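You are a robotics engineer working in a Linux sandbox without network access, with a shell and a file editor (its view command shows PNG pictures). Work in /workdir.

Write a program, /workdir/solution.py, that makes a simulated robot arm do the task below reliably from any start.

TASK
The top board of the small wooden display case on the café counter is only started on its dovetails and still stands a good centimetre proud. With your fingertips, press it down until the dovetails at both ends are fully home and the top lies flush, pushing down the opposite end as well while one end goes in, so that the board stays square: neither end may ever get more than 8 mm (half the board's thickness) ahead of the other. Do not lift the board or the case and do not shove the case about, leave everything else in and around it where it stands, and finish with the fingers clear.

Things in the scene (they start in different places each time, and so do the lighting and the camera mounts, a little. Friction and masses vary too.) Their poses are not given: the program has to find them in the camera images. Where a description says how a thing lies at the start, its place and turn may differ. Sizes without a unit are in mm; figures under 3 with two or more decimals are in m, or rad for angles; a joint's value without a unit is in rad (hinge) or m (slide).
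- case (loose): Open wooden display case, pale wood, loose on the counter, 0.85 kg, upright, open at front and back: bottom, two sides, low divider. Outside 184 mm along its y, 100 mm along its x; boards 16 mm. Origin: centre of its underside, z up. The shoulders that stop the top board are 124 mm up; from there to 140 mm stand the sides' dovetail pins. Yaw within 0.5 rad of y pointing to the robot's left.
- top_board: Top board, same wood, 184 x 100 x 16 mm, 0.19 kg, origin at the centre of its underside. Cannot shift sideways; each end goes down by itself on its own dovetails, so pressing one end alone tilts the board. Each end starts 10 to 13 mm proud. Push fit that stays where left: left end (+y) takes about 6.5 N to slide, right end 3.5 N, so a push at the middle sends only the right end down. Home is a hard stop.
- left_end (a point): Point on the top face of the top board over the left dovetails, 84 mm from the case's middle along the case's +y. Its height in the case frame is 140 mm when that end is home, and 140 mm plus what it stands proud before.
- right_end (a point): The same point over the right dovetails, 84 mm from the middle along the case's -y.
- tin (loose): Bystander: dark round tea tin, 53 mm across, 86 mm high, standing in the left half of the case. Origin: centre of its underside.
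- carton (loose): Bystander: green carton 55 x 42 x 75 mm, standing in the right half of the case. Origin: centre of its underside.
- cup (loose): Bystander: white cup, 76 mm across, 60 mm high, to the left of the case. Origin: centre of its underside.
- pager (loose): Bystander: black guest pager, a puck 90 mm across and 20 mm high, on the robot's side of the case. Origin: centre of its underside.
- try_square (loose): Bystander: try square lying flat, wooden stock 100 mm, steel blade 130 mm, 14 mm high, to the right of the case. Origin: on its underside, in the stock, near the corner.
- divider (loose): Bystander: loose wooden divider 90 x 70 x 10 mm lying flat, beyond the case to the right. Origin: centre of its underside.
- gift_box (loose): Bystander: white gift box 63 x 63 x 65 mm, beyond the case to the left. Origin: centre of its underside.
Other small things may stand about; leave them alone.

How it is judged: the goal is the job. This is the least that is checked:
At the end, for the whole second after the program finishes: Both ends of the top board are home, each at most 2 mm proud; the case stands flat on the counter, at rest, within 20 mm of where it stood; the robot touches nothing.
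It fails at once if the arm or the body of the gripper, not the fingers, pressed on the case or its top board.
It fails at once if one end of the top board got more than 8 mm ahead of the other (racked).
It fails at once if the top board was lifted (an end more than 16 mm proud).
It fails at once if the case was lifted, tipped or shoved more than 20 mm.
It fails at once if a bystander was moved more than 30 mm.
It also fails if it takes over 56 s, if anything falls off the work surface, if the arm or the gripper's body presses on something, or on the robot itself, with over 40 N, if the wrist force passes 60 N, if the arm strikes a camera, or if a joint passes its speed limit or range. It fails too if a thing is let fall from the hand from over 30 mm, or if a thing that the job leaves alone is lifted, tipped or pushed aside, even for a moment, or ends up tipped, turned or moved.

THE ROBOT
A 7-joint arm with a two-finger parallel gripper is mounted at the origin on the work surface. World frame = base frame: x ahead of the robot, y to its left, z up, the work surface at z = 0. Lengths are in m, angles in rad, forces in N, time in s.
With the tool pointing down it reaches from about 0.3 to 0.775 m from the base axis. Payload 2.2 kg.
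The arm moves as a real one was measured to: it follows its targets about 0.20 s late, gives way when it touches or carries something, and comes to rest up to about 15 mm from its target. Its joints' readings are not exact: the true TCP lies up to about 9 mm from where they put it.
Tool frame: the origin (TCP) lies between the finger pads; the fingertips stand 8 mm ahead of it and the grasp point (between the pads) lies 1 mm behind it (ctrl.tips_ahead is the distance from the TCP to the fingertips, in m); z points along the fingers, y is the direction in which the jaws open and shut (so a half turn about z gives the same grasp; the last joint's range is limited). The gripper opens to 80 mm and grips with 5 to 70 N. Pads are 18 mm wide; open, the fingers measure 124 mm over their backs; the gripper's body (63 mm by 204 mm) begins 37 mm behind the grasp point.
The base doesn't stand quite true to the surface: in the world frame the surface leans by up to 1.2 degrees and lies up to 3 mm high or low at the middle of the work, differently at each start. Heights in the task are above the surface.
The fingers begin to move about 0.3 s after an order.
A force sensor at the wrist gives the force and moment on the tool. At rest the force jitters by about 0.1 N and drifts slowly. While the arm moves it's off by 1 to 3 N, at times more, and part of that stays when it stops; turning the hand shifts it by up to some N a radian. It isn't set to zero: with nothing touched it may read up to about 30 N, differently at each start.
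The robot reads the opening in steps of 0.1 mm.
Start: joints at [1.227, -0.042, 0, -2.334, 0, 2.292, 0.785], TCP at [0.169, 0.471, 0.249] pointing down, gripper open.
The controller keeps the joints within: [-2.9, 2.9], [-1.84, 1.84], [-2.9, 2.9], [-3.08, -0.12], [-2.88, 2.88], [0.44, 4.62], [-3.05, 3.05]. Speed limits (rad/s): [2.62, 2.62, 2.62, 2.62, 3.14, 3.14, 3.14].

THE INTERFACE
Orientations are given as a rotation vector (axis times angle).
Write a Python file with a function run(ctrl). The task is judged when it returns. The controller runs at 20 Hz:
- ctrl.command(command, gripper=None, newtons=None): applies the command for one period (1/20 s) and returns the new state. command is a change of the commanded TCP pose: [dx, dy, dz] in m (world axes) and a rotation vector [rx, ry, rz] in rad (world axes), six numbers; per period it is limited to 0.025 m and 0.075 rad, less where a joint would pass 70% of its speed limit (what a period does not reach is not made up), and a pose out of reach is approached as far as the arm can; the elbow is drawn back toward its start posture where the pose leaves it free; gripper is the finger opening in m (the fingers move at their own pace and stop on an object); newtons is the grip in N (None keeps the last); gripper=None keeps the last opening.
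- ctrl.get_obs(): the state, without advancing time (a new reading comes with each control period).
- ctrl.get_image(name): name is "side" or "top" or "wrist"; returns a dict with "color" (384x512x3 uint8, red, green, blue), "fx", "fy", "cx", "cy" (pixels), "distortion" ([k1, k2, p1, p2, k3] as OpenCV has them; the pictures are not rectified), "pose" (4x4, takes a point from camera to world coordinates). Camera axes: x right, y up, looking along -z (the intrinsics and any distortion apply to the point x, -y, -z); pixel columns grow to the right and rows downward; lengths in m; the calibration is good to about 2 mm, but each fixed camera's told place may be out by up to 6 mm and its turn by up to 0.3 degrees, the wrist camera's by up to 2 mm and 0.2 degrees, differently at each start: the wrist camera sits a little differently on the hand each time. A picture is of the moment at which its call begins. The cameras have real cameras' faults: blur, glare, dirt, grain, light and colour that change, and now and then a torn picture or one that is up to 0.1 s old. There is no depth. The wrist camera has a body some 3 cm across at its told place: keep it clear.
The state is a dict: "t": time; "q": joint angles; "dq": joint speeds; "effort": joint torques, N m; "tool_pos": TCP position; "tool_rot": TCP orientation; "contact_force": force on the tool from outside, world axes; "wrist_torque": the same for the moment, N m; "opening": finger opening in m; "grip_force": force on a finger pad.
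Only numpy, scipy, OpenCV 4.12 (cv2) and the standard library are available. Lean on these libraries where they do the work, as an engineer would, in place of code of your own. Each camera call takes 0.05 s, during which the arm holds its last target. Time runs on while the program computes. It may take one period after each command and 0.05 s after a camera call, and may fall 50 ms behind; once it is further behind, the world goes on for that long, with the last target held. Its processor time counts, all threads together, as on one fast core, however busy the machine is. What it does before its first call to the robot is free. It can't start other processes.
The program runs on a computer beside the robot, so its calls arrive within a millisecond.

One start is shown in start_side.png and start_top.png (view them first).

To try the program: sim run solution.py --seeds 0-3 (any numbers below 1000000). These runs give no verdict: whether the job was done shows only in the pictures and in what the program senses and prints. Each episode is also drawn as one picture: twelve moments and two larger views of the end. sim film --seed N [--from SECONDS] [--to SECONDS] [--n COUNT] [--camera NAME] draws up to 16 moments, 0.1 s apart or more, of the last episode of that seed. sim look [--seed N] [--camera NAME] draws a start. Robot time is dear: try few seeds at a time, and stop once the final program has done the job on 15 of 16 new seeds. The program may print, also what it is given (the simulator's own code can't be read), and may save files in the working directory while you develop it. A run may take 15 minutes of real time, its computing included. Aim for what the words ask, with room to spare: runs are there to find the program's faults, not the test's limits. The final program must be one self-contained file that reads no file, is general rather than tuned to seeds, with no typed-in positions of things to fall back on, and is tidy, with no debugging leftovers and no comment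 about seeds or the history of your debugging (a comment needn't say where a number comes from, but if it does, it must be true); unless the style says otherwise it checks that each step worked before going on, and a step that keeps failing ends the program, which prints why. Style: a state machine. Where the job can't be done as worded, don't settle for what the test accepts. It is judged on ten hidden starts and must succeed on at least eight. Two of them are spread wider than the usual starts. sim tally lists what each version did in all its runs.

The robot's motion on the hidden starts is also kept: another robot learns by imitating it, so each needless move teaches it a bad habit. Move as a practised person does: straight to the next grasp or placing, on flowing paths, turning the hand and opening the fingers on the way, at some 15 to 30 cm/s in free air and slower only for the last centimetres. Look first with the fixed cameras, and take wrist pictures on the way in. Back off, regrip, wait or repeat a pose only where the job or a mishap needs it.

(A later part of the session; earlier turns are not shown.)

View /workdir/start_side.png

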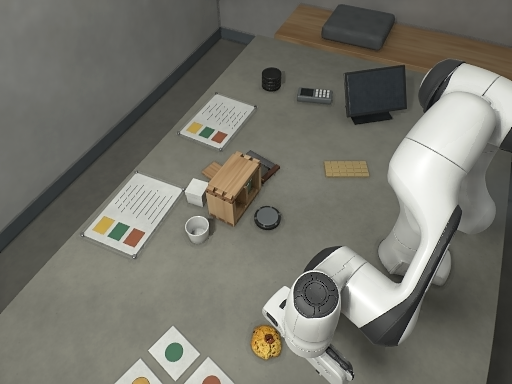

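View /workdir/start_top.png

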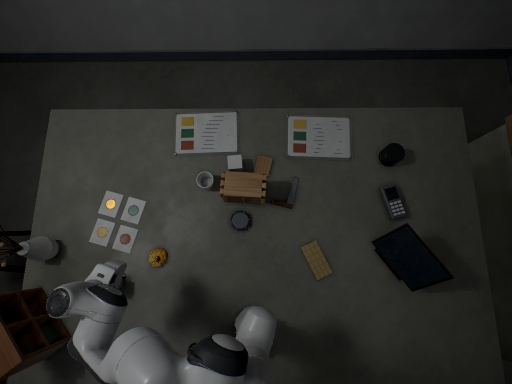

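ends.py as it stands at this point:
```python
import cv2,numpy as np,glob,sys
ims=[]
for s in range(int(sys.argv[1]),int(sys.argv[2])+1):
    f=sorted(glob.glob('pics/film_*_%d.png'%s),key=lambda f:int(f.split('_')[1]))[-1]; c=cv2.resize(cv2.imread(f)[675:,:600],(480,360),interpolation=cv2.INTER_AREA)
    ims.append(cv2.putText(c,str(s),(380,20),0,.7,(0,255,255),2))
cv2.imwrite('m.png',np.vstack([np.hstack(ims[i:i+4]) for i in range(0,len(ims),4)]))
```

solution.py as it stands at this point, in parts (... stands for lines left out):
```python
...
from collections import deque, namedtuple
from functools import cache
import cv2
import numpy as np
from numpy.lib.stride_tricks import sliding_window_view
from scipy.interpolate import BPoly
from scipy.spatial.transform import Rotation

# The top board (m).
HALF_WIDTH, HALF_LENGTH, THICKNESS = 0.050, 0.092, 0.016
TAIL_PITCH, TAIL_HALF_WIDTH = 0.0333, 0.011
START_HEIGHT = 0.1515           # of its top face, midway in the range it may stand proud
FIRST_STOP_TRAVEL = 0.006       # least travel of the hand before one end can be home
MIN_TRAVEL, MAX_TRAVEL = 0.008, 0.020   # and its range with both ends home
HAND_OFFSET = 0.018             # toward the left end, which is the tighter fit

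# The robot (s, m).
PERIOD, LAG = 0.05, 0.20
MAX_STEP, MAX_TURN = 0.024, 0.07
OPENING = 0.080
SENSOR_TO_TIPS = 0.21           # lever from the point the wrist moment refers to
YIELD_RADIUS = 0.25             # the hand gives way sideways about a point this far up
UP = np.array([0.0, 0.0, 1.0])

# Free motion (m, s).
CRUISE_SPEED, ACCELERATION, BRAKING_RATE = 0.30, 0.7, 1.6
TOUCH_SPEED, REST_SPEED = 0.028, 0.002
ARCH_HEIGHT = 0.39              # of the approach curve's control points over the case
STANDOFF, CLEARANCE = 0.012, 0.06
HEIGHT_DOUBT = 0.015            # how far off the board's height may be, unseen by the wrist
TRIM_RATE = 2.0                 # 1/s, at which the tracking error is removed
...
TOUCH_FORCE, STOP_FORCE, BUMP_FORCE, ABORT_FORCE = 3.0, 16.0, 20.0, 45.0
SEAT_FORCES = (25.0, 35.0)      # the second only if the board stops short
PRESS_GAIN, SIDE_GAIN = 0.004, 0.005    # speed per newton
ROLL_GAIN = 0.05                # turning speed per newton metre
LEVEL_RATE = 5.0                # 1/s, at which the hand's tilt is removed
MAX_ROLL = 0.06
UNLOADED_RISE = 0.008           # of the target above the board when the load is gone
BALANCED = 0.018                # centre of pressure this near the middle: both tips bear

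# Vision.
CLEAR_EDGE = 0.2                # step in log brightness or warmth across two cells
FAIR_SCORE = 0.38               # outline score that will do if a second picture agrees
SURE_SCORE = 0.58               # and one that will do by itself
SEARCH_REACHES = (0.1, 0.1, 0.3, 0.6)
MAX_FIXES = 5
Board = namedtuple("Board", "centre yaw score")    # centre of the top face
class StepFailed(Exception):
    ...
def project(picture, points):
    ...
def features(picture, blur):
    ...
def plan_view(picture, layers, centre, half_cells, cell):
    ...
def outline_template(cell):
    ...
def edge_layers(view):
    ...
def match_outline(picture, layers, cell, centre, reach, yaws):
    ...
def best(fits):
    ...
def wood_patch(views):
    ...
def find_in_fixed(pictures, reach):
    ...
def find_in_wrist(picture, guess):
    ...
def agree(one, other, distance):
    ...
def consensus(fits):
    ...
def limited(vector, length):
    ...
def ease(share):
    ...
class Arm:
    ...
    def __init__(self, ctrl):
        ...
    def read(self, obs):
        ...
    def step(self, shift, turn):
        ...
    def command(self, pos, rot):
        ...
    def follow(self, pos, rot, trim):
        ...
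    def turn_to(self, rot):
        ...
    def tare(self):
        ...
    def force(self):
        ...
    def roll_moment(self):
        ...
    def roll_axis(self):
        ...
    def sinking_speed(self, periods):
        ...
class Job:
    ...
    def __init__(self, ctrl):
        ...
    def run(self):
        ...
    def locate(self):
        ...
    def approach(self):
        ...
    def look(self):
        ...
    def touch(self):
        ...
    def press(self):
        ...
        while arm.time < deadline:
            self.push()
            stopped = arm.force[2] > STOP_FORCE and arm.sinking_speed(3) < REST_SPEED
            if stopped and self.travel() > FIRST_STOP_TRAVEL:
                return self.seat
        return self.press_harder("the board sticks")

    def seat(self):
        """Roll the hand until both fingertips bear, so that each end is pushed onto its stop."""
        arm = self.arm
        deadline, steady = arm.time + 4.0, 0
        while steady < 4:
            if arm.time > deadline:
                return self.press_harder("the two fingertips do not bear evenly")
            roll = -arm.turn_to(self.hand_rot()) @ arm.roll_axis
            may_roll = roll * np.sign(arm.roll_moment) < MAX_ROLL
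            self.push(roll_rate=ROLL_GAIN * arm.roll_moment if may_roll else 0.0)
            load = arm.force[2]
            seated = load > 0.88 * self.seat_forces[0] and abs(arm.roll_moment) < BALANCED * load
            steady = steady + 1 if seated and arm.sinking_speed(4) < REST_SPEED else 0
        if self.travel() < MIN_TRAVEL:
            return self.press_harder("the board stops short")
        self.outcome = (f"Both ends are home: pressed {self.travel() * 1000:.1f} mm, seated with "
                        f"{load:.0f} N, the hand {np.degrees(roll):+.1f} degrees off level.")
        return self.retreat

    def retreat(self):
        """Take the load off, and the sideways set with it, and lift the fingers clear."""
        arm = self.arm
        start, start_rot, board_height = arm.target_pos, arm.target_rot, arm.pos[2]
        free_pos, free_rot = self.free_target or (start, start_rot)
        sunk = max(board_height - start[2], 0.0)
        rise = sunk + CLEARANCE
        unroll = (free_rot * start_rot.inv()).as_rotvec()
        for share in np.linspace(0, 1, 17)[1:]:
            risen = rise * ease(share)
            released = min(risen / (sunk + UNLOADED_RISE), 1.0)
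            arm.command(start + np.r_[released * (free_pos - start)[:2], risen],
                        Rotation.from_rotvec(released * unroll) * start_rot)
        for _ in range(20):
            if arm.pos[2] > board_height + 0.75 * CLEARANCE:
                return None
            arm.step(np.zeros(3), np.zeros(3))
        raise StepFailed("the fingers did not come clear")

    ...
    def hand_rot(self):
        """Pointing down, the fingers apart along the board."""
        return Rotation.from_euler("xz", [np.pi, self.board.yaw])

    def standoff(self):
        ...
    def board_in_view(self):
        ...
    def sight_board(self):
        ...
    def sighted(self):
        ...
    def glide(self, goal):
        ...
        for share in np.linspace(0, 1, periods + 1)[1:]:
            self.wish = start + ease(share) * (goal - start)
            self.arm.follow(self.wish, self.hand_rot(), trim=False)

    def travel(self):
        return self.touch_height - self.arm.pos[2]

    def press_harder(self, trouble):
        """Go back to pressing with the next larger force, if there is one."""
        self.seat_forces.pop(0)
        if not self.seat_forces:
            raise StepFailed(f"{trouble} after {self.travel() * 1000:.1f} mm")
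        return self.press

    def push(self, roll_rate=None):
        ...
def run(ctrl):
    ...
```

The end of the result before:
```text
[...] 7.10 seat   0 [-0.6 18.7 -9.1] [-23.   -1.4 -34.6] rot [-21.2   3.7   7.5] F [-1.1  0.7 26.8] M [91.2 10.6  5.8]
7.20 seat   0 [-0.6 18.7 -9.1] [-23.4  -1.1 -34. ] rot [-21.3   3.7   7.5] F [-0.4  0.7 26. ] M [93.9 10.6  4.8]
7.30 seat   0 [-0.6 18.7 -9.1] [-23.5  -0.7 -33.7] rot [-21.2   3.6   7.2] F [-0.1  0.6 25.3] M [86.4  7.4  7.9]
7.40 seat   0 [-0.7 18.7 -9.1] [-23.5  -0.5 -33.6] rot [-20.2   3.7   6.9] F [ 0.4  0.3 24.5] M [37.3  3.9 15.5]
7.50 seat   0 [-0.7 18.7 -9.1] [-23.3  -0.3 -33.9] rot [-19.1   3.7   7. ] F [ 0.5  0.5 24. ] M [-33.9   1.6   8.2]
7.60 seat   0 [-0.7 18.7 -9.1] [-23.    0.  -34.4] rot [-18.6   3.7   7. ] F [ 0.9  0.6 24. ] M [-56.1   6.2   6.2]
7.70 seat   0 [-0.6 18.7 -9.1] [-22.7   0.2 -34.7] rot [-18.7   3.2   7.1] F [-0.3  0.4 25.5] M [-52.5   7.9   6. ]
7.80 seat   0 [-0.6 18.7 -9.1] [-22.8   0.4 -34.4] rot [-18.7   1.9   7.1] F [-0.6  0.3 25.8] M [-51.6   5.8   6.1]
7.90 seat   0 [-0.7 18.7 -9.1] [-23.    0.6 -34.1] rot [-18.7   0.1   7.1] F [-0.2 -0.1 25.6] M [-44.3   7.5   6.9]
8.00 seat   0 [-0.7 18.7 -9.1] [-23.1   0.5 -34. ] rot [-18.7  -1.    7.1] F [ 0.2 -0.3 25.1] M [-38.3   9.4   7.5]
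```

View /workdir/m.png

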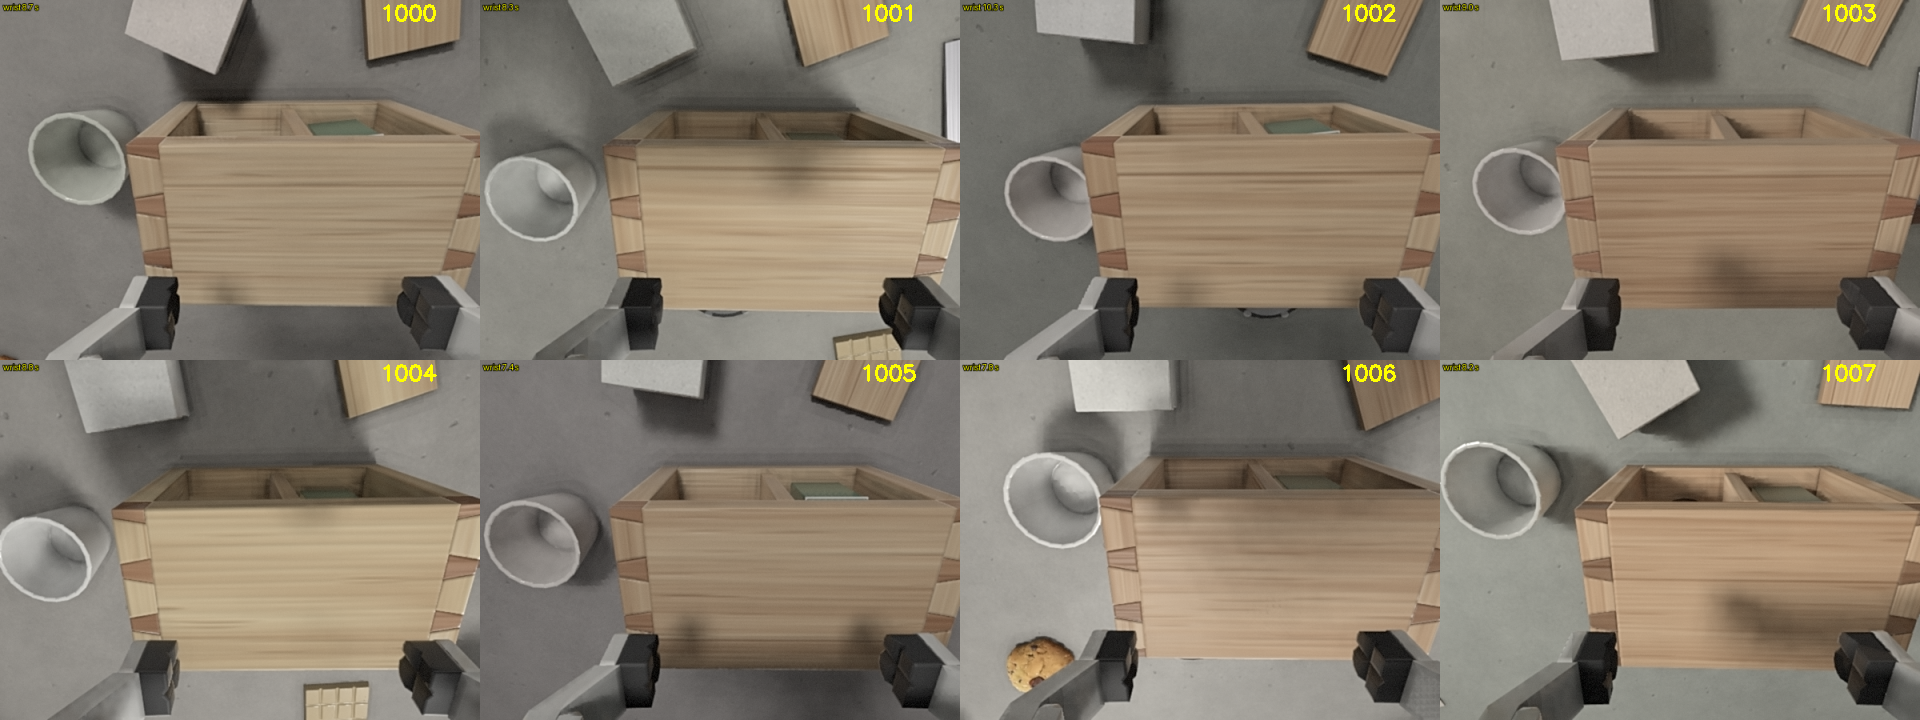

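```bash
cd /workdir; python3 - <<'E'
s=open('solution.py').read()
def rep(a,b):
    global s
    assert s.count(a)==1,a
    s=s.replace(a,b)
rep("BALANCED = 0.018                # centre of pressure this near the middle: both tips bear\n","""PROOF_SHARES = np.array([0.5, 0.32])    # of the seating force, that the left and right end must bear
""")
rep("TAIL_PITCH, TAIL","END_SPAN = 0.168                # between the two rows of dovetails\nTAIL_PITCH, TAIL")
a=s.index('    def seat('); b=s.index('    def retreat(')
s=s[:a]+'''    def seat(self):
        """Roll the load from fingertip to fingertip until each end has proved to be on its stop.

        An end is on its stop when it bears about twice its sliding force and does not give.
        """
        arm = self.arm
        deadline = arm.time + 4.0
        borne, proved = np.zeros(2), np.zeros(2, bool)
        while not proved.all():
            if arm.time > deadline:
                return self.press_harder("one end does not come to bear")
            roll = -arm.turn_to(self.hand_rot()) @ arm.roll_axis
            may_roll = roll * np.sign(arm.roll_moment) < MAX_ROLL
            self.push(roll_rate=ROLL_GAIN * arm.roll_moment if may_roll else 0.0)
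            borne = (borne + 1) * (self.end_loads() > PROOF_SHARES * self.seat_forces[0])
            proved |= (borne >= 4) & (arm.sinking_speed(3) < REST_SPEED)
        if self.travel() < MIN_TRAVEL:
            return self.press_harder("the board stops short")
        self.outcome = (f"Both ends are home: pressed {self.travel() * 1000:.1f} mm, seated with "
                        f"{arm.force[2]:.0f} N, the hand {np.degrees(roll):+.1f} degrees off level.")
        return self.retreat

'''+s[b:]
rep('''    def press_harder(''','''    def end_loads(self):
        """The push on the left and on the right dovetails."""
        load = self.arm.force[2]
        left = load / 2 + (load * HAND_OFFSET + self.arm.roll_moment) / END_SPAN
        return np.array([left, load - left])

    def press_harder(''')
rep("of the seating force, that the left and right end must bear","of the seating force, for the left and right end")
rep('''seated with "
                        f"{arm.force[2]:.0f} N, the hand {np.degrees(roll):+.1f} degrees off level.")''','''seated with "
                        f"{arm.force[2]:.0f} N, the hand rolled {np.degrees(roll):+.1f} degrees.")''')
open('solution.py','w').write(s)
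E
awk 'length>100' solution.py; cat solution.py wrap.txt > dev.py; sim run dev.py --seeds 1002,5,10 | grep -v -e fix -e drawn
```

```text
seed 1002: ran (8.8 s)
  peaks (forces smoothed over 0.04 s; joint_speed as a share of its limit): {'wrist_N': 25.91, 'joint_speed': 0.25}
  printed:
    Both ends are home: pressed 11.8 mm, seated with 24 N, the hand rolled -1.2 degrees.
    data/run_1799218119092572.pkl
    states [('approach', 0.15), ('touch', 3.55), ('press', 4.5), ('seat', 5.45), ('retreat', 6.6)]
    travel 11.8 touch-vs-vision -5.3 xy err [ 0.3 -0. ] slip [-0.7  0.8] slideF 16.0 Fz 24.4 side 4.2 rot slide [-1.4 -1.2  1.5] seat [-20.7  -4.5  -7.4] rack~3.2 mm
seed 5: ran (8.5 s)
  peaks (forces smoothed over 0.04 s; joint_speed as a share of its limit): {'wrist_N': 25.12, 'joint_speed': 0.27}
  printed:
    Both ends are home: pressed 11.7 mm, seated with 25 N, the hand rolled +1.2 degrees.
    data/run_1799218122530720.pkl
    states [('approach', 0.15), ('touch', 3.05), ('press', 3.75), ('seat', 4.8), ('retreat', 6.3)]
    travel 11.7 touch-vs-vision 0.3 xy err [1.  0.6] slip [-0.5  0.1] slideF 16.1 Fz 24.8 side 6.3 rot slide [ 0.8 -4.  -8.1] seat [20.6  2.  -6.8] rack~-3.3 mm
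seed 10: ran (7.9 s)
  peaks (forces smoothed over 0.04 s; joint_speed as a share of its limit): {'wrist_N': 23.91, 'joint_speed': 0.18}
  printed:
    Both ends are home: pressed 11.9 mm, seated with 24 N, the hand rolled -0.1 degrees.
    data/run_1799218118412392.pkl
    states [('approach', 0.15), ('touch', 3.1), ('press', 3.85), ('seat', 4.9), ('retreat', 5.7)]
    travel 11.9 touch-vs-vision -0.1 xy err [0.6 0.1] slip [-0.7  0.4] slideF 9.1 Fz 24.3 side 5.2 rot slide [ 0.7 -2.4 -1.2] seat [-1.3 -3.7 -2.7] rack~0.3 mm
3 run
```

```bash
cd /workdir; for r in 2000-2003 2004-2007 2008-2011 2012-2015; do sim run solution.py --seeds $r | grep -v -e drawn -e printed: | sed 's/(forces smoothed.*limit)//'; done; python3 ends.py 2000 2015
```

View /workdir/m.png

```text
seed 2000: ran (8.05 s)
  peaks : {'wrist_N': 24.62, 'joint_speed': 0.17}
    Both ends are home: pressed 11.9 mm, seated with 24 N, the hand rolled -1.4 degrees.
seed 2001: ran (9.45 s)
  peaks : {'wrist_N': 27.88, 'joint_speed': 0.25}
    Both ends are home: pressed 12.5 mm, seated with 25 N, the hand rolled -2.0 degrees.
seed 2002: ran (7.9 s)
  peaks : {'wrist_N': 24.64, 'joint_speed': 0.19}
    Both ends are home: pressed 10.7 mm, seated with 24 N, the hand rolled -0.6 degrees.
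seed 2003: ran (8.15 s)
  peaks : {'wrist_N': 25.72, 'joint_speed': 0.18}
    Both ends are home: pressed 12.1 mm, seated with 25 N, the hand rolled -1.4 degrees.
4 run
seed 2004: ran (8.15 s)
  peaks : {'wrist_N': 24.46, 'joint_speed': 0.22}
    Both ends are home: pressed 11.8 mm, seated with 24 N, the hand rolled -0.3 degrees.
seed 2005: ran (8.1 s)
  peaks : {'wrist_N': 24.38, 'joint_speed': 0.19}
    Both ends are home: pressed 11.1 mm, seated with 23 N, the hand rolled -0.4 degrees.
seed 2006: ran (8.75 s, 0.05 s of it while the program computed)
  peaks : {'wrist_N': 27.48, 'joint_speed': 0.22}
    Both ends are home: pressed 13.3 mm, seated with 27 N, the hand rolled -0.9 degrees.
seed 2007: ran (8.65 s)
  peaks : {'wrist_N': 26.87, 'joint_speed': 0.23}
    Both ends are home: pressed 12.1 mm, seated with 27 N, the hand rolled -0.7 degrees.
4 run
seed 2008: ran (8.04 s, 0.09 s of it while the program computed)
  peaks : {'wrist_N': 24.61, 'joint_speed': 0.18}
    Both ends are home: pressed 11.7 mm, seated with 21 N, the hand rolled -0.2 degrees.
seed 2009: ran (8.12 s, 0.07 s of it while the program computed)
  peaks : {'wrist_N': 23.77, 'joint_speed': 0.22}
    Both ends are home: pressed 11.1 mm, seated with 23 N, the hand rolled +0.0 degrees.
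seed 2010: ran (8.45 s, 0.05 s of it while the program computed)
  peaks : {'wrist_N': 24.07, 'joint_speed': 0.23}
    Both ends are home: pressed 13.4 mm, seated with 25 N, the hand rolled +0.5 degrees.
seed 2011: ran (8.63 s, 0.08 s of it while the program computed)
  peaks : {'wrist_N': 26.75, 'joint_speed': 0.26}
    Both ends are home: pressed 11.9 mm, seated with 26 N, the hand rolled -0.4 degrees.
4 run
seed 2012: ran (8.7 s)
  peaks : {'wrist_N': 24.78, 'joint_speed': 0.24}
    Both ends are home: pressed 12.8 mm, seated with 24 N, the hand rolled -1.1 degrees.
seed 2013: ran (8.65 s)
  peaks : {'wrist_N': 26.79, 'joint_speed': 0.23}
    Both ends are home: pressed 12.5 mm, seated with 26 N, the hand rolled -1.1 degrees.
seed 2014: ran (7.55 s)
  peaks : {'wrist_N': 24.5, 'joint_speed': 0.19}
    Both ends are home: pressed 11.2 mm, seated with 24 N, the hand rolled +0.1 degrees.
seed 2015: ran (9.2 s)
  peaks : {'wrist_N': 27.41, 'joint_speed': 0.21}
    Both ends are home: pressed 13.0 mm, seated with 28 N, the hand rolled -1.8 degrees.
4 run
```

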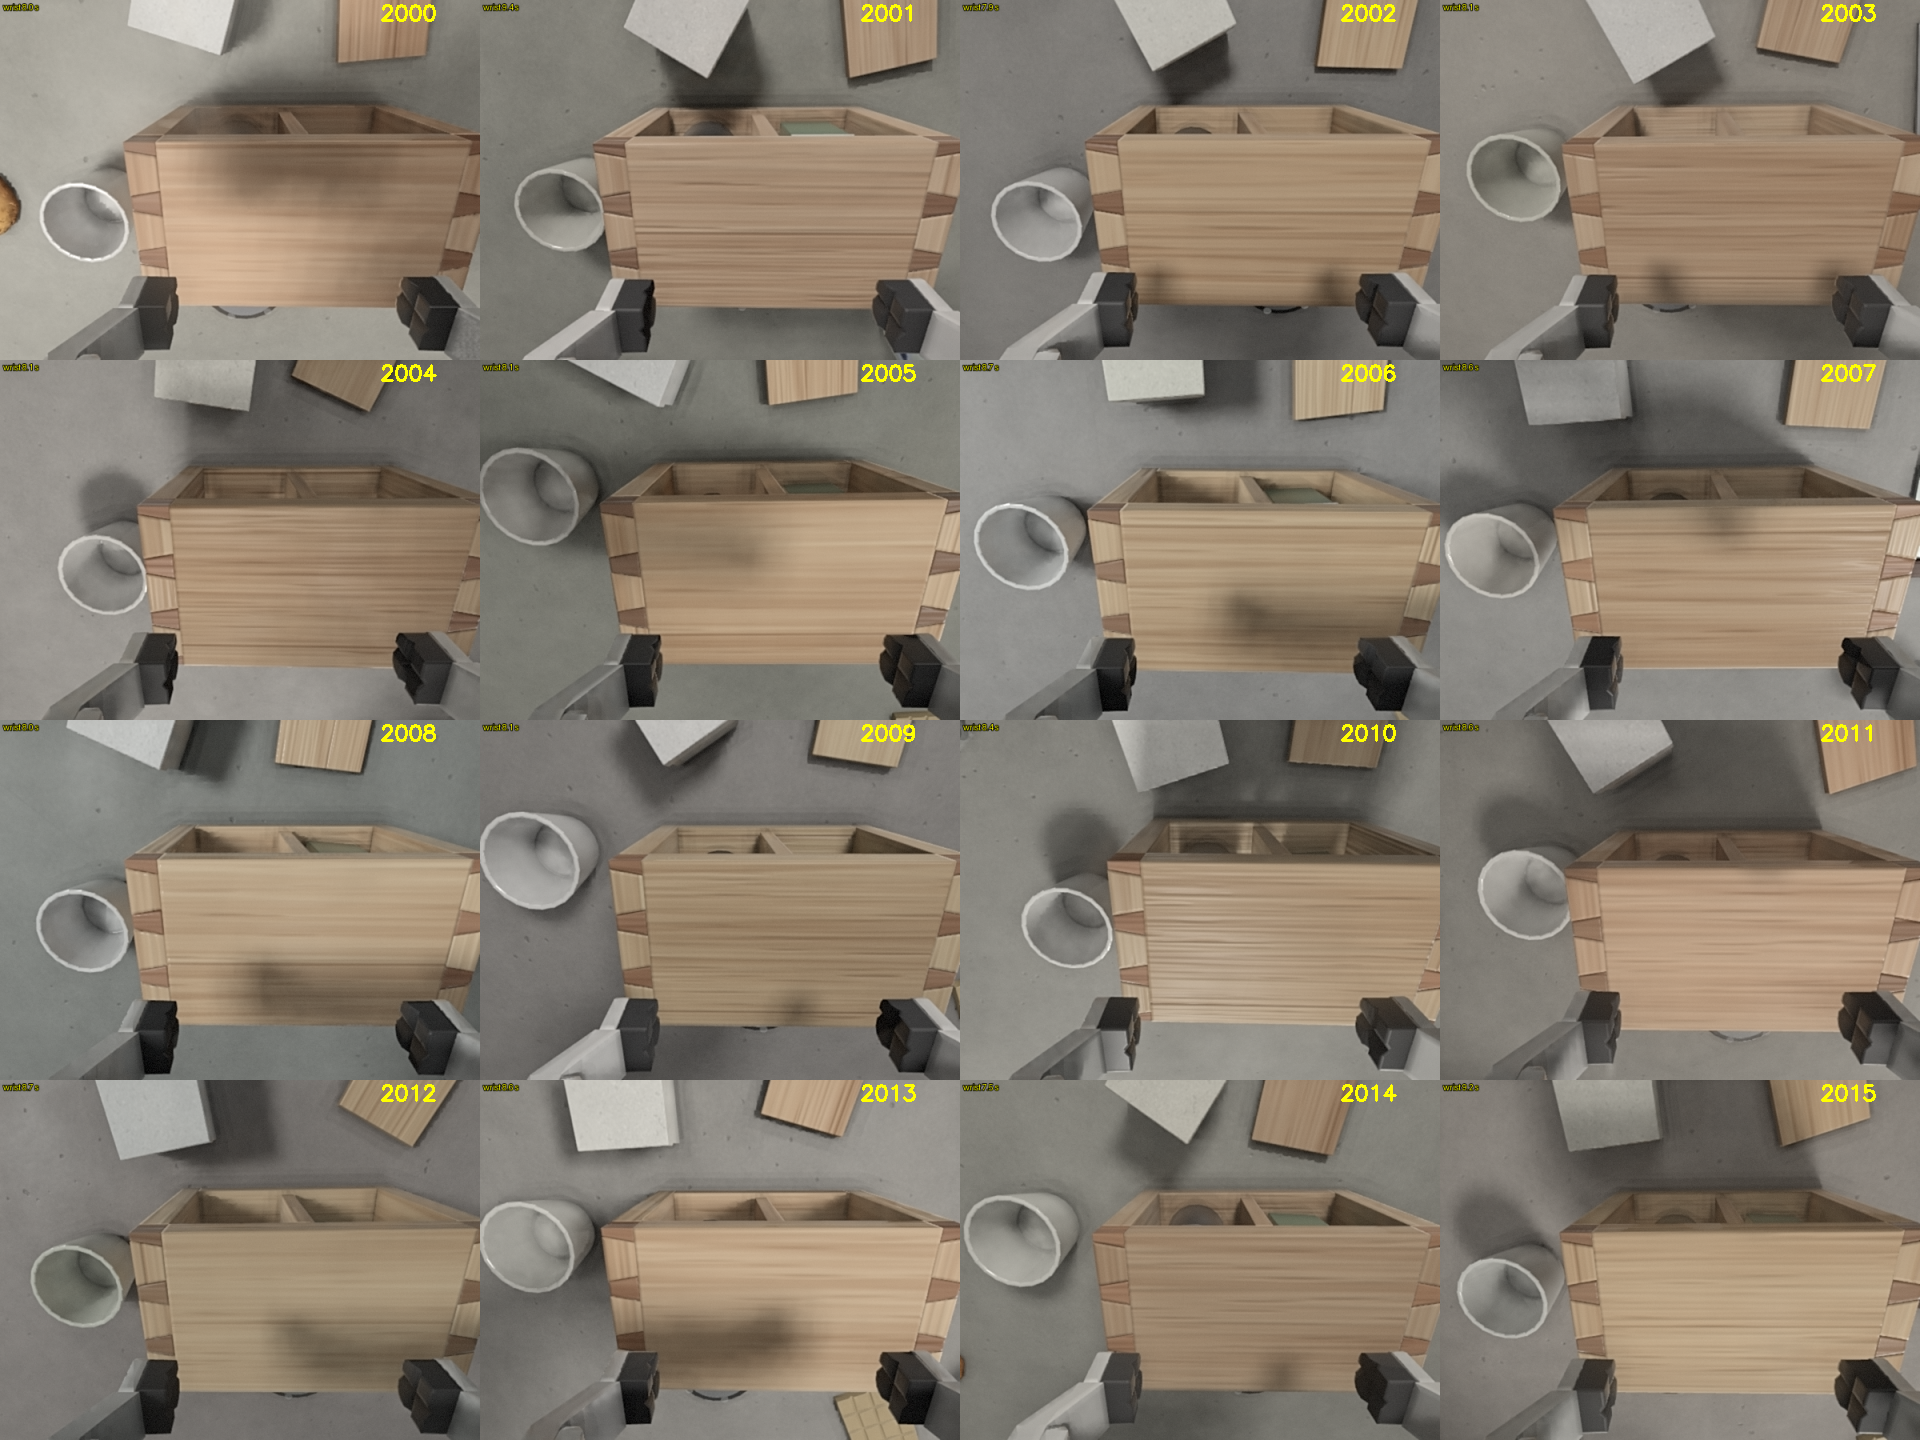

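```bash
cd /workdir; cat > t4.py <<'E'
from solution import *
import pickle,glob
np.set_printoptions(precision=0,suppress=True,linewidth=200)
def tilt(pic,b,dbg=None):
    L=features(pic,1.0); R0=Rotation.from_rotvec(b.yaw*UP)
    ys=np.linspace(-.070,.070,57); s=np.arange(-.005,.00501,.0002); lines=[];res=[]
    for o in(-1,1):
        P=np.stack(np.broadcast_arrays(o*(.05+s[None]),ys[:,None],0.),-1)
        px=project(pic,b.centre+R0.apply(P.reshape(-1,3)).reshape(P.shape))
        v=cv2.remap(L,px.astype('f4'),None,cv2.INTER_LINEAR,borderMode=cv2.BORDER_REPLICATE)
        v[...,0]=np.exp(v[...,0]);v[...,0]/=v[:,:1,0]
        g=-np.gradient(v,axis=1); g=np.maximum(g,0); ch=g.max(1).mean(0).argmax(); g=g[...,ch]
        w=np.maximum(g-.6*g.max(1,keepdims=True),0)+1e-12; e=(s*w).sum(1)/w.sum(1)
        ok=(px[...,1].max(1)<298)&(px[...,1].min(1)>1)&(px[...,0].max(1)<510)
        if ok.sum()<30: return np.nan,9
        from scipy.stats import siegelslopes
        k,c=siegelslopes(e[ok],ys[ok]); lines.append(k); res.append(np.median(abs(e-k*ys-c)[ok]))
    h=pic['pose'][2,3]-b.centre[2]
    return sum(lines)/.1*h,max(res)*1e3
seen={}
for f in sorted(glob.glob('data/run*')):
    d=pickle.load(open(f,'rb')); b=Board(*d['board']); S=[l for l in d['log'] if l['st']=='seat']
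    if not S: continue
    h=Rotation.from_euler('xz',[np.pi,b.yaw]); roll=(h.inv()*Rotation.from_rotvec(S[-1]['tool_rot'])).as_rotvec()[0]
    W=[p for p in d['pics'] if p['name']=='wrist'][:5]; rs=np.array([tilt(p,find_in_wrist(p,b)) for p in W])
    seen[tuple((b.centre[:2]*150).round())]=(roll,np.nanmedian(rs[:,0]),b.centre[1],b.yaw)
    print(b.centre*1e3,'%.2f seat %.1f'%(b.yaw,roll*1e3),'vis',rs[:,0]*1e3,'%.0f'%(np.nanmedian(rs[:,0])*1e3),'res',rs[:,1]*100)
A=np.array(list(seen.values()));print(len(A),'%.1f %.1f %.1f %.1f'%(A[:,0].mean()*1e3,A[:,0].std()*1e3,(A[:,1]-A[:,0]).mean()*1e3,(A[:,1]-A[:,0]).std()*1e3),np.corrcoef(A.T)[0]*100)
d=pickle.load(open(sorted(glob.glob('data/probe*'))[0],'rb'));g=consensus(find_in_fixed(d['ims'],.1))
print([round(tilt(p,find_in_wrist(p,g))[0]*1e3,1) for p in d['pics'][3:8]+d['pics'][-1:]])
E
OPENBLAS_NUM_THREADS=1 python3 t4.py; sim film --seed 2001 --from 4.4 --to 7.4 --n 16 --camera wrist
```

```text
[ 513. -182.  153.] -0.31 seat 0.2 vis [  1. -20.  19.   9.  13.] 9 res [ 20. 115.  71. 129.  41.]
[ 490. -163.  154.] -0.83 seat 12.2 vis [13. 17. 13. -9.  5.] 13 res [ 5. 67. 32. 42. 57.]
[487.  75. 158.] -0.43 seat -4.9 vis [12.  3. -6. -2.  9.] 3 res [ 9.  7. 29. 41. 20.]
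[ 514. -182.  154.] -0.31 seat 0.8 vis [-7. -2.  0. 11. 12.] 0 res [13. 20. 21. 80. 42.]
[475. -63. 160.] 0.21 seat -14.5 vis [-40. -15. -11.  42. -28.] -15 res [26. 10. 44. 78. 74.]
[522. 178. 158.] -0.47 seat 20.7 vis [16. -9. -1.  6. -7.] -1 res [ 27.  30.  49. 135. 115.]
[496. -81. 159.] -0.24 seat -6.2 vis [ 38.  19.  17.  21. -16.] 19 res [23. 25. 26. 42. 32.]
[473. 253. 164.] 0.00 seat 14.0 vis [ 58.  85. 103.  30.  28.] 58 res [30. 25. 81. 18. 20.]
[496. -81. 159.] -0.24 seat -9.4 vis [ 38.  19.  17.  21. -16.] 19 res [23. 25. 26. 42. 32.]
[522. 178. 158.] -0.47 seat 20.0 vis [16. -9. -1.  6. -7.] -1 res [ 27.  30.  49. 135. 115.]
[475. -62. 160.] 0.21 seat -16.5 vis [-34. -16. -11.  30. -30.] -16 res [21. 11. 50. 99. 24.]
[525.  -2. 158.] -0.12 seat -17.8 vis [-23. -25. -32. -40. -41.] -32 res [18. 12. 10. 12. 14.]
[467.  99. 158.] 0.35 seat -0.8 vis [ 47.  -2.  35. -14. -38.] -2 res [16. 10. 44. 12. 35.]
[517. 108. 158.] -0.08 seat -8.5 vis [10. -8. 11. 16. -7.] 10 res [ 8. 12. 12. 17. 13.]
[483. -96. 155.] -0.48 seat -7.8 vis [ -7.  20. -14. -39. -38.] -14 res [18. 27. 25. 43. 14.]
[510. 166. 155.] -0.21 seat -7.3 vis [ 21.   7.   8. -40. -26.] 7 res [44. 52. 27. 60. 81.]
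[509. 229. 166.] -0.38 seat 5.7 vis [ 28.  28.  15.  -9. -12.] 15 res [25. 17. 49. 27. 37.]
[525.  -2. 160.] -0.12 seat -17.2 vis [-23. -22. -27. -33. -38.] -27 res [31. 10.  8.  8. 12.]
[511. 166. 158.] -0.21 seat -7.0 vis [ 17.  14.  19. -44. -23.] 14 res [37. 34. 34. 58. 90.]
[582.  94. 158.] -0.19 seat 9.8 vis [44. 29. 20. 16.  7.] 20 res [18. 18. 19. 23. 12.]
[ 421. -103.  161.] -0.15 seat -18.8 vis [  3.  -9. -23. -25. -32.] -23 res [24. 31. 14. 23. 34.]
[467. 100. 158.] 0.35 seat -1.3 vis [ 29.  21. -14. -15. -26.] -14 res [18. 28. 18.  8. 35.]
[ 421. -103.  161.] -0.15 seat -20.7 vis [  3.  -9. -23. -25. -32.] -23 res [24. 31. 14. 23. 34.]
[522. 178. 158.] -0.47 seat 20.6 vis [17. -4. 24.  1. 21.] 17 res [ 27.  42.  67.  38. 122.]
15 -2.0 11.9 6.9 14.8 [100.  72.  43. -38.]
[np.float64(16.7), np.float64(6.0), np.float64(6.4), np.float64(39.7), nan, np.float64(39.5)]
picture: /workdir/pics/part_0_2001.png
```

View /workdir/pics/part_0_2001.png

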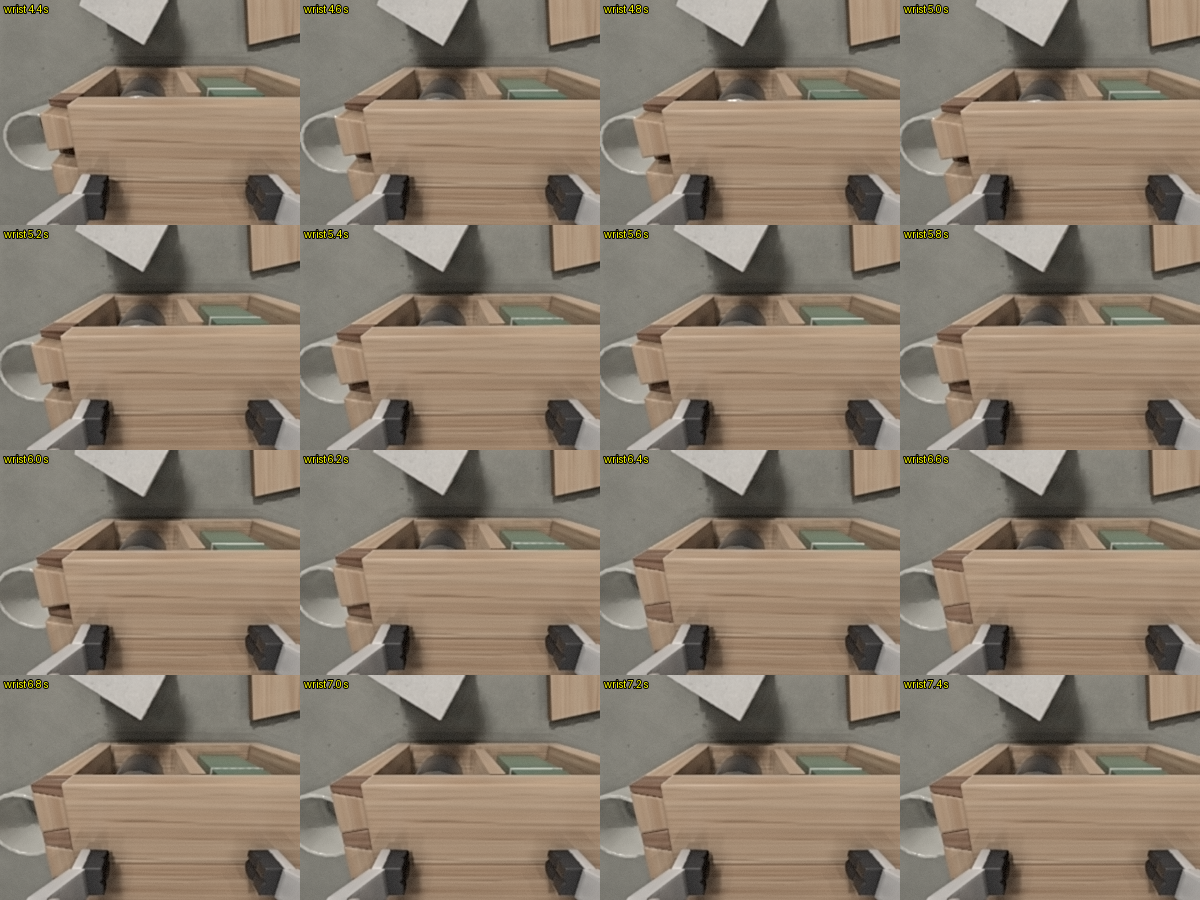

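```bash
cd /workdir; (cat solution.py; cat <<'E'


def run(ctrl):
    j=Job(ctrl); j.locate(); print("POSE",*j.board.centre[:2],j.board.yaw)
E
) > where.py; (sim run where.py --seeds 1000,1001,1003-1007 || sim run where.py --seeds 1000-1007; sim run where.py --seeds 2000-2015) > where.txt; grep -c POSE where.txt
cat > t5.py <<'E'
import re,numpy as np,glob,pickle
from scipy.spatial.transform import Rotation
np.set_printoptions(precision=1,suppress=True)
roll=dict(zip([1000,1001,1003,1004,1005,1006,1007]+list(range(2000,2016)),[-1,-.3,-.6,-.6,.4,.9,-.5,-1.4,-2,-.6,-1.4,-.3,-.4,-.9,-.7,-.2,0,.5,-.4,-1.1,-1.1,.1,-1.8]))
A=[[float(x),float(y),float(a),np.radians(roll[int(s)])] for s,x,y,a in re.findall(r'seed (\d+): ran.*?POSE (\S+) (\S+) (\S+)',open('where.txt').read(),re.S) if int(s) in roll]
for f in sorted(glob.glob('data/run*'))[::-1]:
    d=pickle.load(open(f,'rb')); c,a,_=d['board']; S=[l for l in d['log'] if l['st']=='seat']
    if not S or any(np.hypot(c[0]-r[0],c[1]-r[1])<.004 and abs(a-r[2])<.04 for r in A): continue
    A.append([c[0],c[1],a,(Rotation.from_euler('xz',[np.pi,a]).inv()*Rotation.from_rotvec(S[-1]['tool_rot'])).as_rotvec()[0]])
A=np.array(A,float);x,y,a,r=A.T;r=r*1e3;b=np.arctan2(y,x);rel=a-b;o=np.ones_like(r)
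print(len(A),r.mean(),r.std(),'x',x.min(),x.max(),'y',y.min(),y.max(),'yaw',a.min(),a.max())
for n,M in dict(const=[o],arm=[np.cos(rel),np.sin(rel)],sag=[np.sin(rel)],world=[np.cos(a),np.sin(a)],all=[o,a,b,np.hypot(x,y)-.5]).items():
    M=np.array(M).T;c=np.linalg.lstsq(M,r)[0];e=r-M@c;H=np.diag(M@np.linalg.pinv(M));s=np.sqrt((e**2).sum()/(len(r)-len(c)))
    print(n,c,'+-',s*np.sqrt(np.diag(np.linalg.inv(M.T@M))),'loo rms %.1f max %.1f'%(np.sqrt(((e/(1-H))**2).mean()),abs(e/(1-H)).max()))
E
python3 t5.py
```

```text
23
38 -6.950209226616854 12.709551258391087 x 0.4066023076276478 0.5818808668028841 y -0.18236838493311813 0.25305017068644164 yaw -0.8333333333333333 0.44666666666666677
const [-7.] +- [2.1] loo rms 13.1 max 28.7
arm [ -9. -21.] +- [1.8 4.6] loo rms 10.5 max 20.9
sag [-17.6] +- [5.8] loo rms 13.3 max 29.6
world [ -7.9 -15.3] +- [2.  5.9] loo rms 12.2 max 22.9
all [ -8.4 -17.9  23.6  20.9] +- [ 1.7  5.4  7.2 53.7] loo rms 11.2 max 23.7
```

```bash
cd /workdir; python3 - <<'E'
s=open('solution.py').read()
def rep(a,b):
    global s
    assert s.count(a)==1,a
    s=s.replace(a,b)
rep('UP = np.array','''# Tilt (rad) that the joint readings show for a hand standing square on the counter, about the
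# line of reach and across it: a calibration of this arm, fitted to presses on a seated board.
SQUARE_TILT = (-0.009, -0.020, 0.0)
UP = np.array''')
rep('''        """Pointing down, the fingers apart along the board."""
        return Rotation.from_euler("xz", [np.pi, self.board.yaw])''','''        """Pointing squarely down, the fingers apart along the board."""
        bearing = np.arctan2(self.board.centre[1], self.board.centre[0])
        tilt = Rotation.from_rotvec(bearing * UP).apply(SQUARE_TILT)
        return Rotation.from_rotvec(tilt) * Rotation.from_euler("xz", [np.pi, self.board.yaw])''')
open('solution.py','w').write(s)
E
awk 'length>100' solution.py; for r in 3000-3003 3004-3007 3008-3011 3012-3015; do sim run solution.py --seeds $r | grep -v -e drawn -e printed: | sed 's/(forces smoothed.*limit)//'; done; python3 ends.py 3000 3015
```

View /workdir/m.png

```text
seed 3000: ran (8.15 s)
  peaks : {'wrist_N': 24.16, 'joint_speed': 0.21}
    Both ends are home: pressed 11.3 mm, seated with 24 N, the hand rolled +0.2 degrees.
seed 3001: ran (8.85 s)
  peaks : {'wrist_N': 24.68, 'joint_speed': 0.27}
    Both ends are home: pressed 11.8 mm, seated with 24 N, the hand rolled +0.9 degrees.
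seed 3002: ran (7.75 s)
  peaks : {'wrist_N': 24.12, 'joint_speed': 0.23}
    Both ends are home: pressed 11.6 mm, seated with 22 N, the hand rolled +0.1 degrees.
seed 3003: ran (8.1 s)
  peaks : {'wrist_N': 24.42, 'joint_speed': 0.2}
    Both ends are home: pressed 12.1 mm, seated with 23 N, the hand rolled -0.7 degrees.
4 run
seed 3004: ran (7.85 s, 0.05 s of it while the program computed)
  peaks : {'wrist_N': 24.06, 'joint_speed': 0.17}
    Both ends are home: pressed 12.0 mm, seated with 24 N, the hand rolled -0.6 degrees.
seed 3005: ran (8.2 s, 0.05 s of it while the program computed)
  peaks : {'wrist_N': 24.85, 'joint_speed': 0.22}
    Both ends are home: pressed 13.3 mm, seated with 25 N, the hand rolled +0.6 degrees.
seed 3006: ran (8.15 s)
  peaks : {'wrist_N': 24.43, 'joint_speed': 0.25}
    Both ends are home: pressed 11.0 mm, seated with 24 N, the hand rolled +0.3 degrees.
seed 3007: ran (7.7 s)
  peaks : {'wrist_N': 23.83, 'joint_speed': 0.19}
    Both ends are home: pressed 12.3 mm, seated with 23 N, the hand rolled -0.8 degrees.
4 run
seed 3008: ran (7.75 s)
  peaks : {'wrist_N': 24.17, 'joint_speed': 0.25}
    Both ends are home: pressed 12.6 mm, seated with 24 N, the hand rolled -0.6 degrees.
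seed 3009: ran (8.51 s, 0.06 s of it while the program computed)
  peaks : {'wrist_N': 24.49, 'joint_speed': 0.24}
    Both ends are home: pressed 11.9 mm, seated with 24 N, the hand rolled -0.4 degrees.
seed 3010: ran (8.65 s, 0.05 s of it while the program computed)
  peaks : {'wrist_N': 26.14, 'joint_speed': 0.22}
    Both ends are home: pressed 12.0 mm, seated with 25 N, the hand rolled -1.0 degrees.
seed 3011: ran (8.05 s)
  peaks : {'wrist_N': 23.33, 'joint_speed': 0.21}
    Both ends are home: pressed 12.3 mm, seated with 23 N, the hand rolled -0.4 degrees.
4 run
seed 3012: ran (8.5 s)
  peaks : {'wrist_N': 27.65, 'joint_speed': 0.23}
    Both ends are home: pressed 12.4 mm, seated with 26 N, the hand rolled -0.3 degrees.
seed 3013: ran (8.25 s, 0.05 s of it while the program computed)
  peaks : {'wrist_N': 25.2, 'joint_speed': 0.21}
    Both ends are home: pressed 12.0 mm, seated with 24 N, the hand rolled -0.4 degrees.
seed 3014: ran (8.25 s, 0.05 s of it while the program computed)
  peaks : {'wrist_N': 24.15, 'joint_speed': 0.22}
    Both ends are home: pressed 11.0 mm, seated with 23 N, the hand rolled -0.6 degrees.
seed 3015: ran (8.1 s)
  peaks : {'wrist_N': 23.29, 'joint_speed': 0.21}
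    Both ends are home: pressed 12.4 mm, seated with 24 N, the hand rolled +0.4 degrees.
4 run
```

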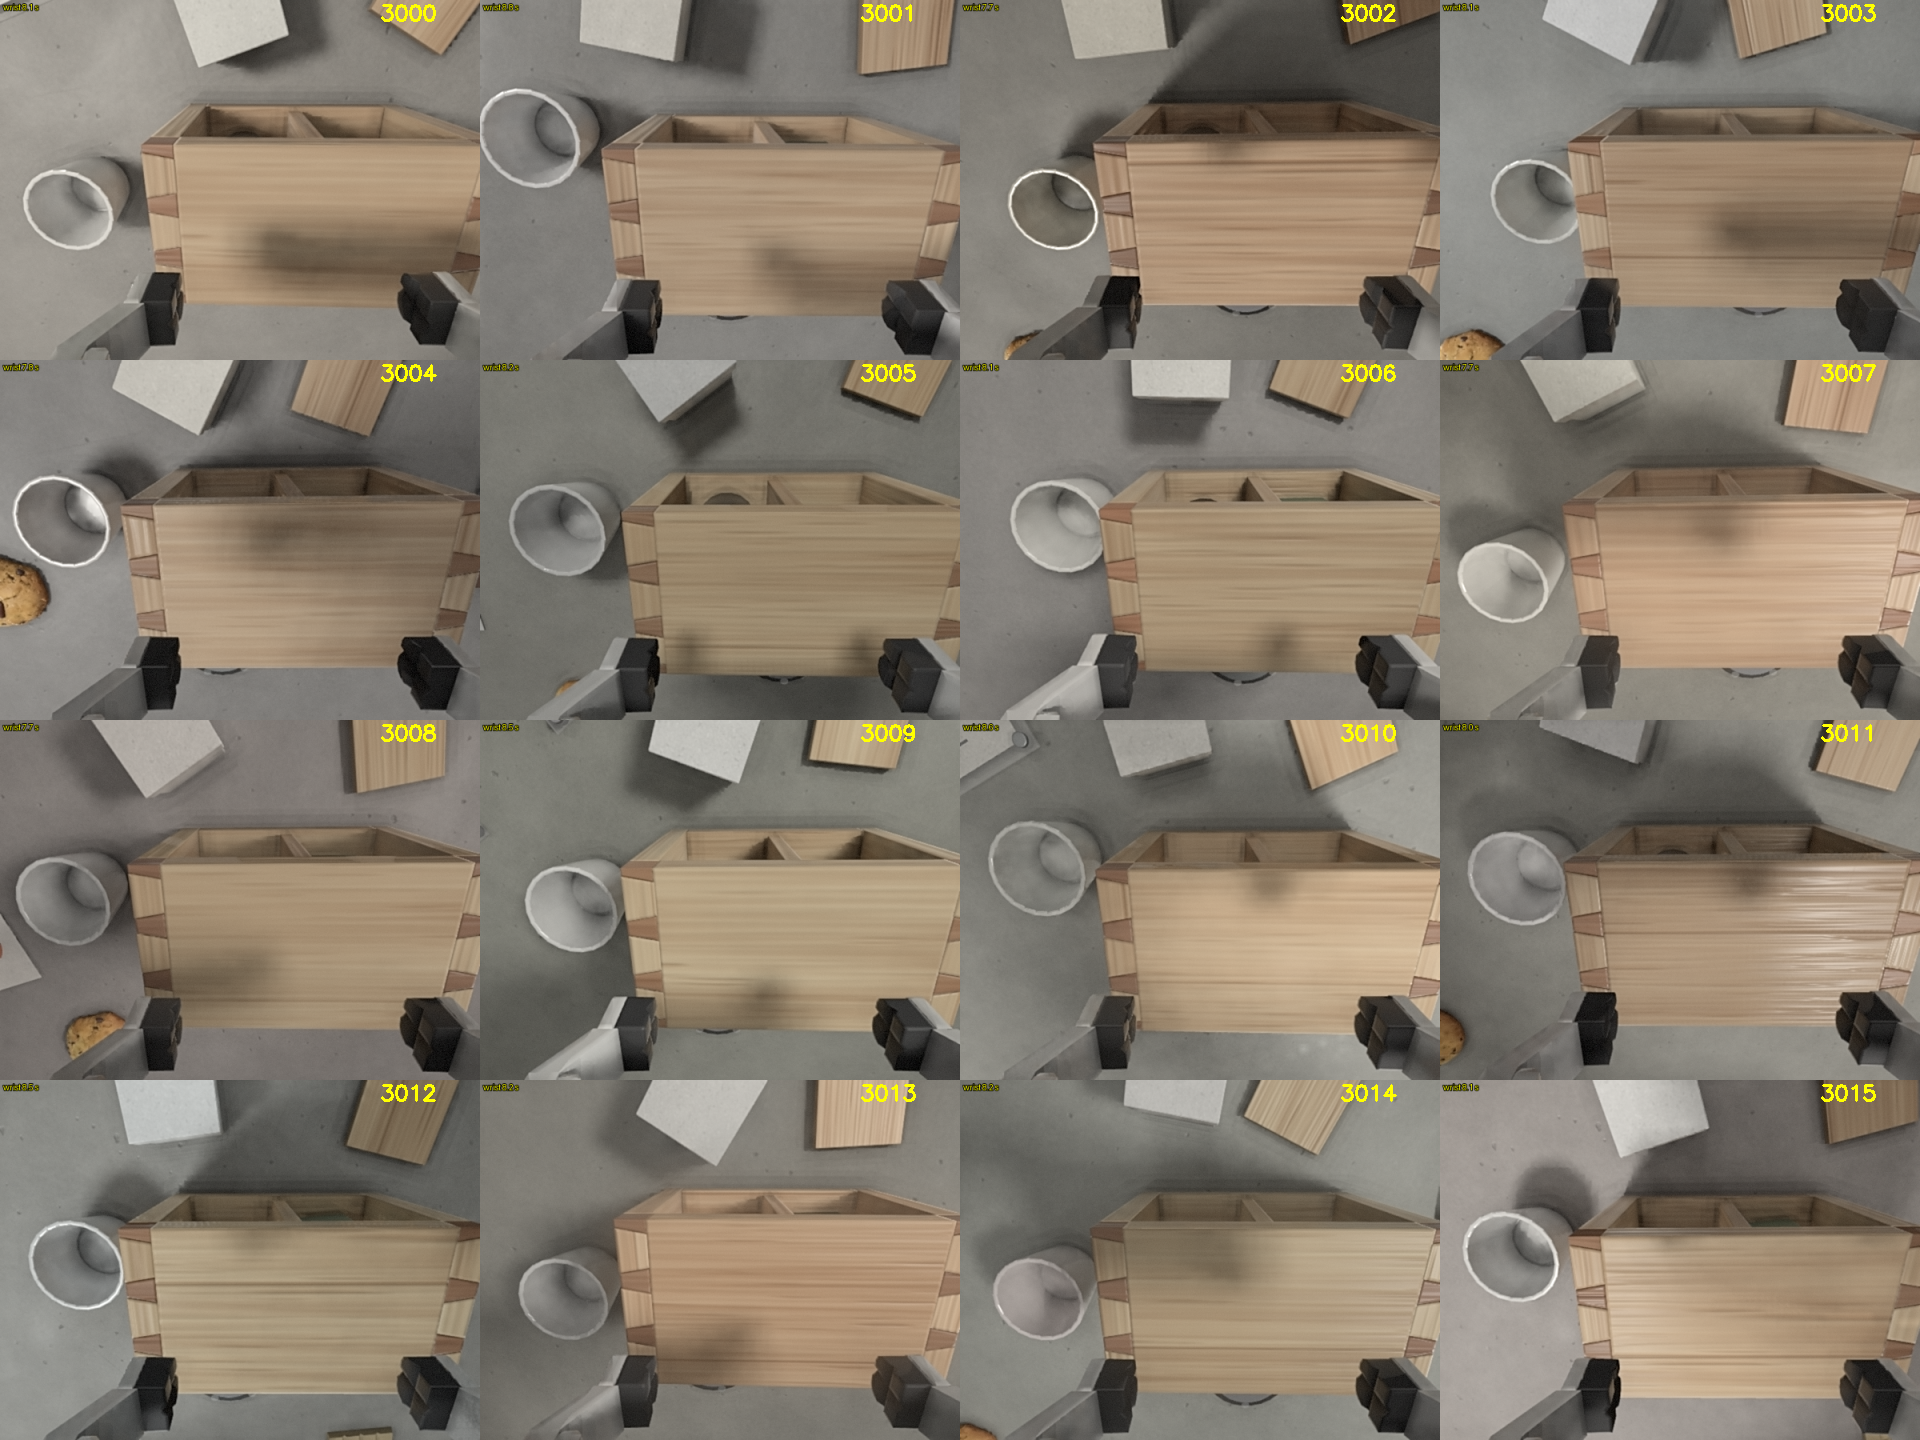

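```bash
cd /workdir; sim film --seed 3010 --from 3.2 --to 8.6 --n 8 --camera side; sim tally solution.py | tail -20; grep -n -i -E "seed|debug|open\(|pickle" solution.py; rm -f dev_blind.py dev_stick.py where.py
```

```bash
cd /workdir; sleep 8; cp $(ls -t pics/part_*_3010.png | head -1) m.png
```

View /workdir/m.png

```text
picture: /workdir/pics/part_1_3010.png
versions 1-4: 16 runs
version 5, dev.py: 4 runs, on seeds 3-6; peak wrist force 24 N, highest fall 0 mm, largest shift of a thing to be left alone 0 mm
version 6, dev.py: 4 runs, on seeds 4-7; peak wrist force 27 N, highest fall 0 mm, largest shift of a thing to be left alone 0 mm
version 7, dev.py: 5 runs, on seeds 8-12; peak wrist force 28 N, highest fall 0 mm, largest shift of a thing to be left alone 0 mm
version 8, dev_blind.py: 1 runs, on seeds 13; peak wrist force 25 N, highest fall 0 mm, largest shift of a thing to be left alone 0 mm
version 9, dev_stick.py: 1 runs, on seeds 14; peak wrist force 36 N, highest fall 0 mm, largest shift of a thing to be left alone 0 mm
version 10, dev.py: 3 runs, on seeds 9,12,15; peak wrist force 26 N, highest fall 0 mm, largest shift of a thing to be left alone 0 mm
version 11, solution.py: 8 runs, on seeds 1000-1007; peak wrist force 28 N, highest fall 0 mm, largest shift of a thing to be left alone 0 mm
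version 12, dev.py: 1 runs, on seeds 1002; peak wrist force 27 N, highest fall 0 mm, largest shift of a thing to be left alone 0 mm
version 13, dev.py: 3 runs, on seeds 5,10,1002; peak wrist force 26 N, highest fall 0 mm, largest shift of a thing to be left alone 0 mm
version 14, solution.py: 16 runs, on seeds 2000-2015; peak wrist force 28 N, highest fall 0 mm, largest shift of a thing to be left alone 0 mm
version 15, where.py: 23 runs, on seeds 1000-1001,1003-1007,2000-2015; peak wrist force 0 N, highest fall 0 mm, largest shift of a thing to be left alone 0 mm
version 16, solution.py as it stands: 16 runs, on seeds 3000-3015; peak wrist force 28 N, highest fall 0 mm, largest shift of a thing to be left alone 0 mm
```

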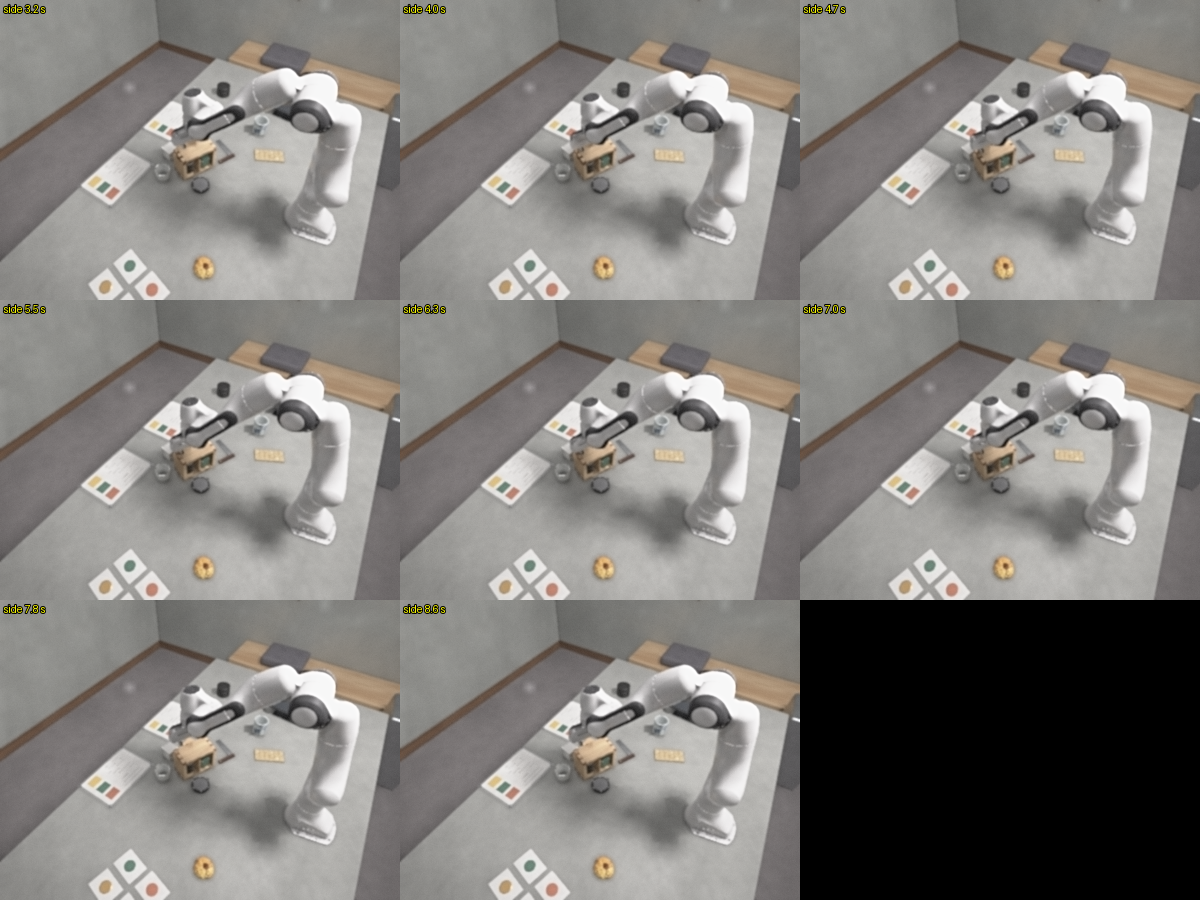

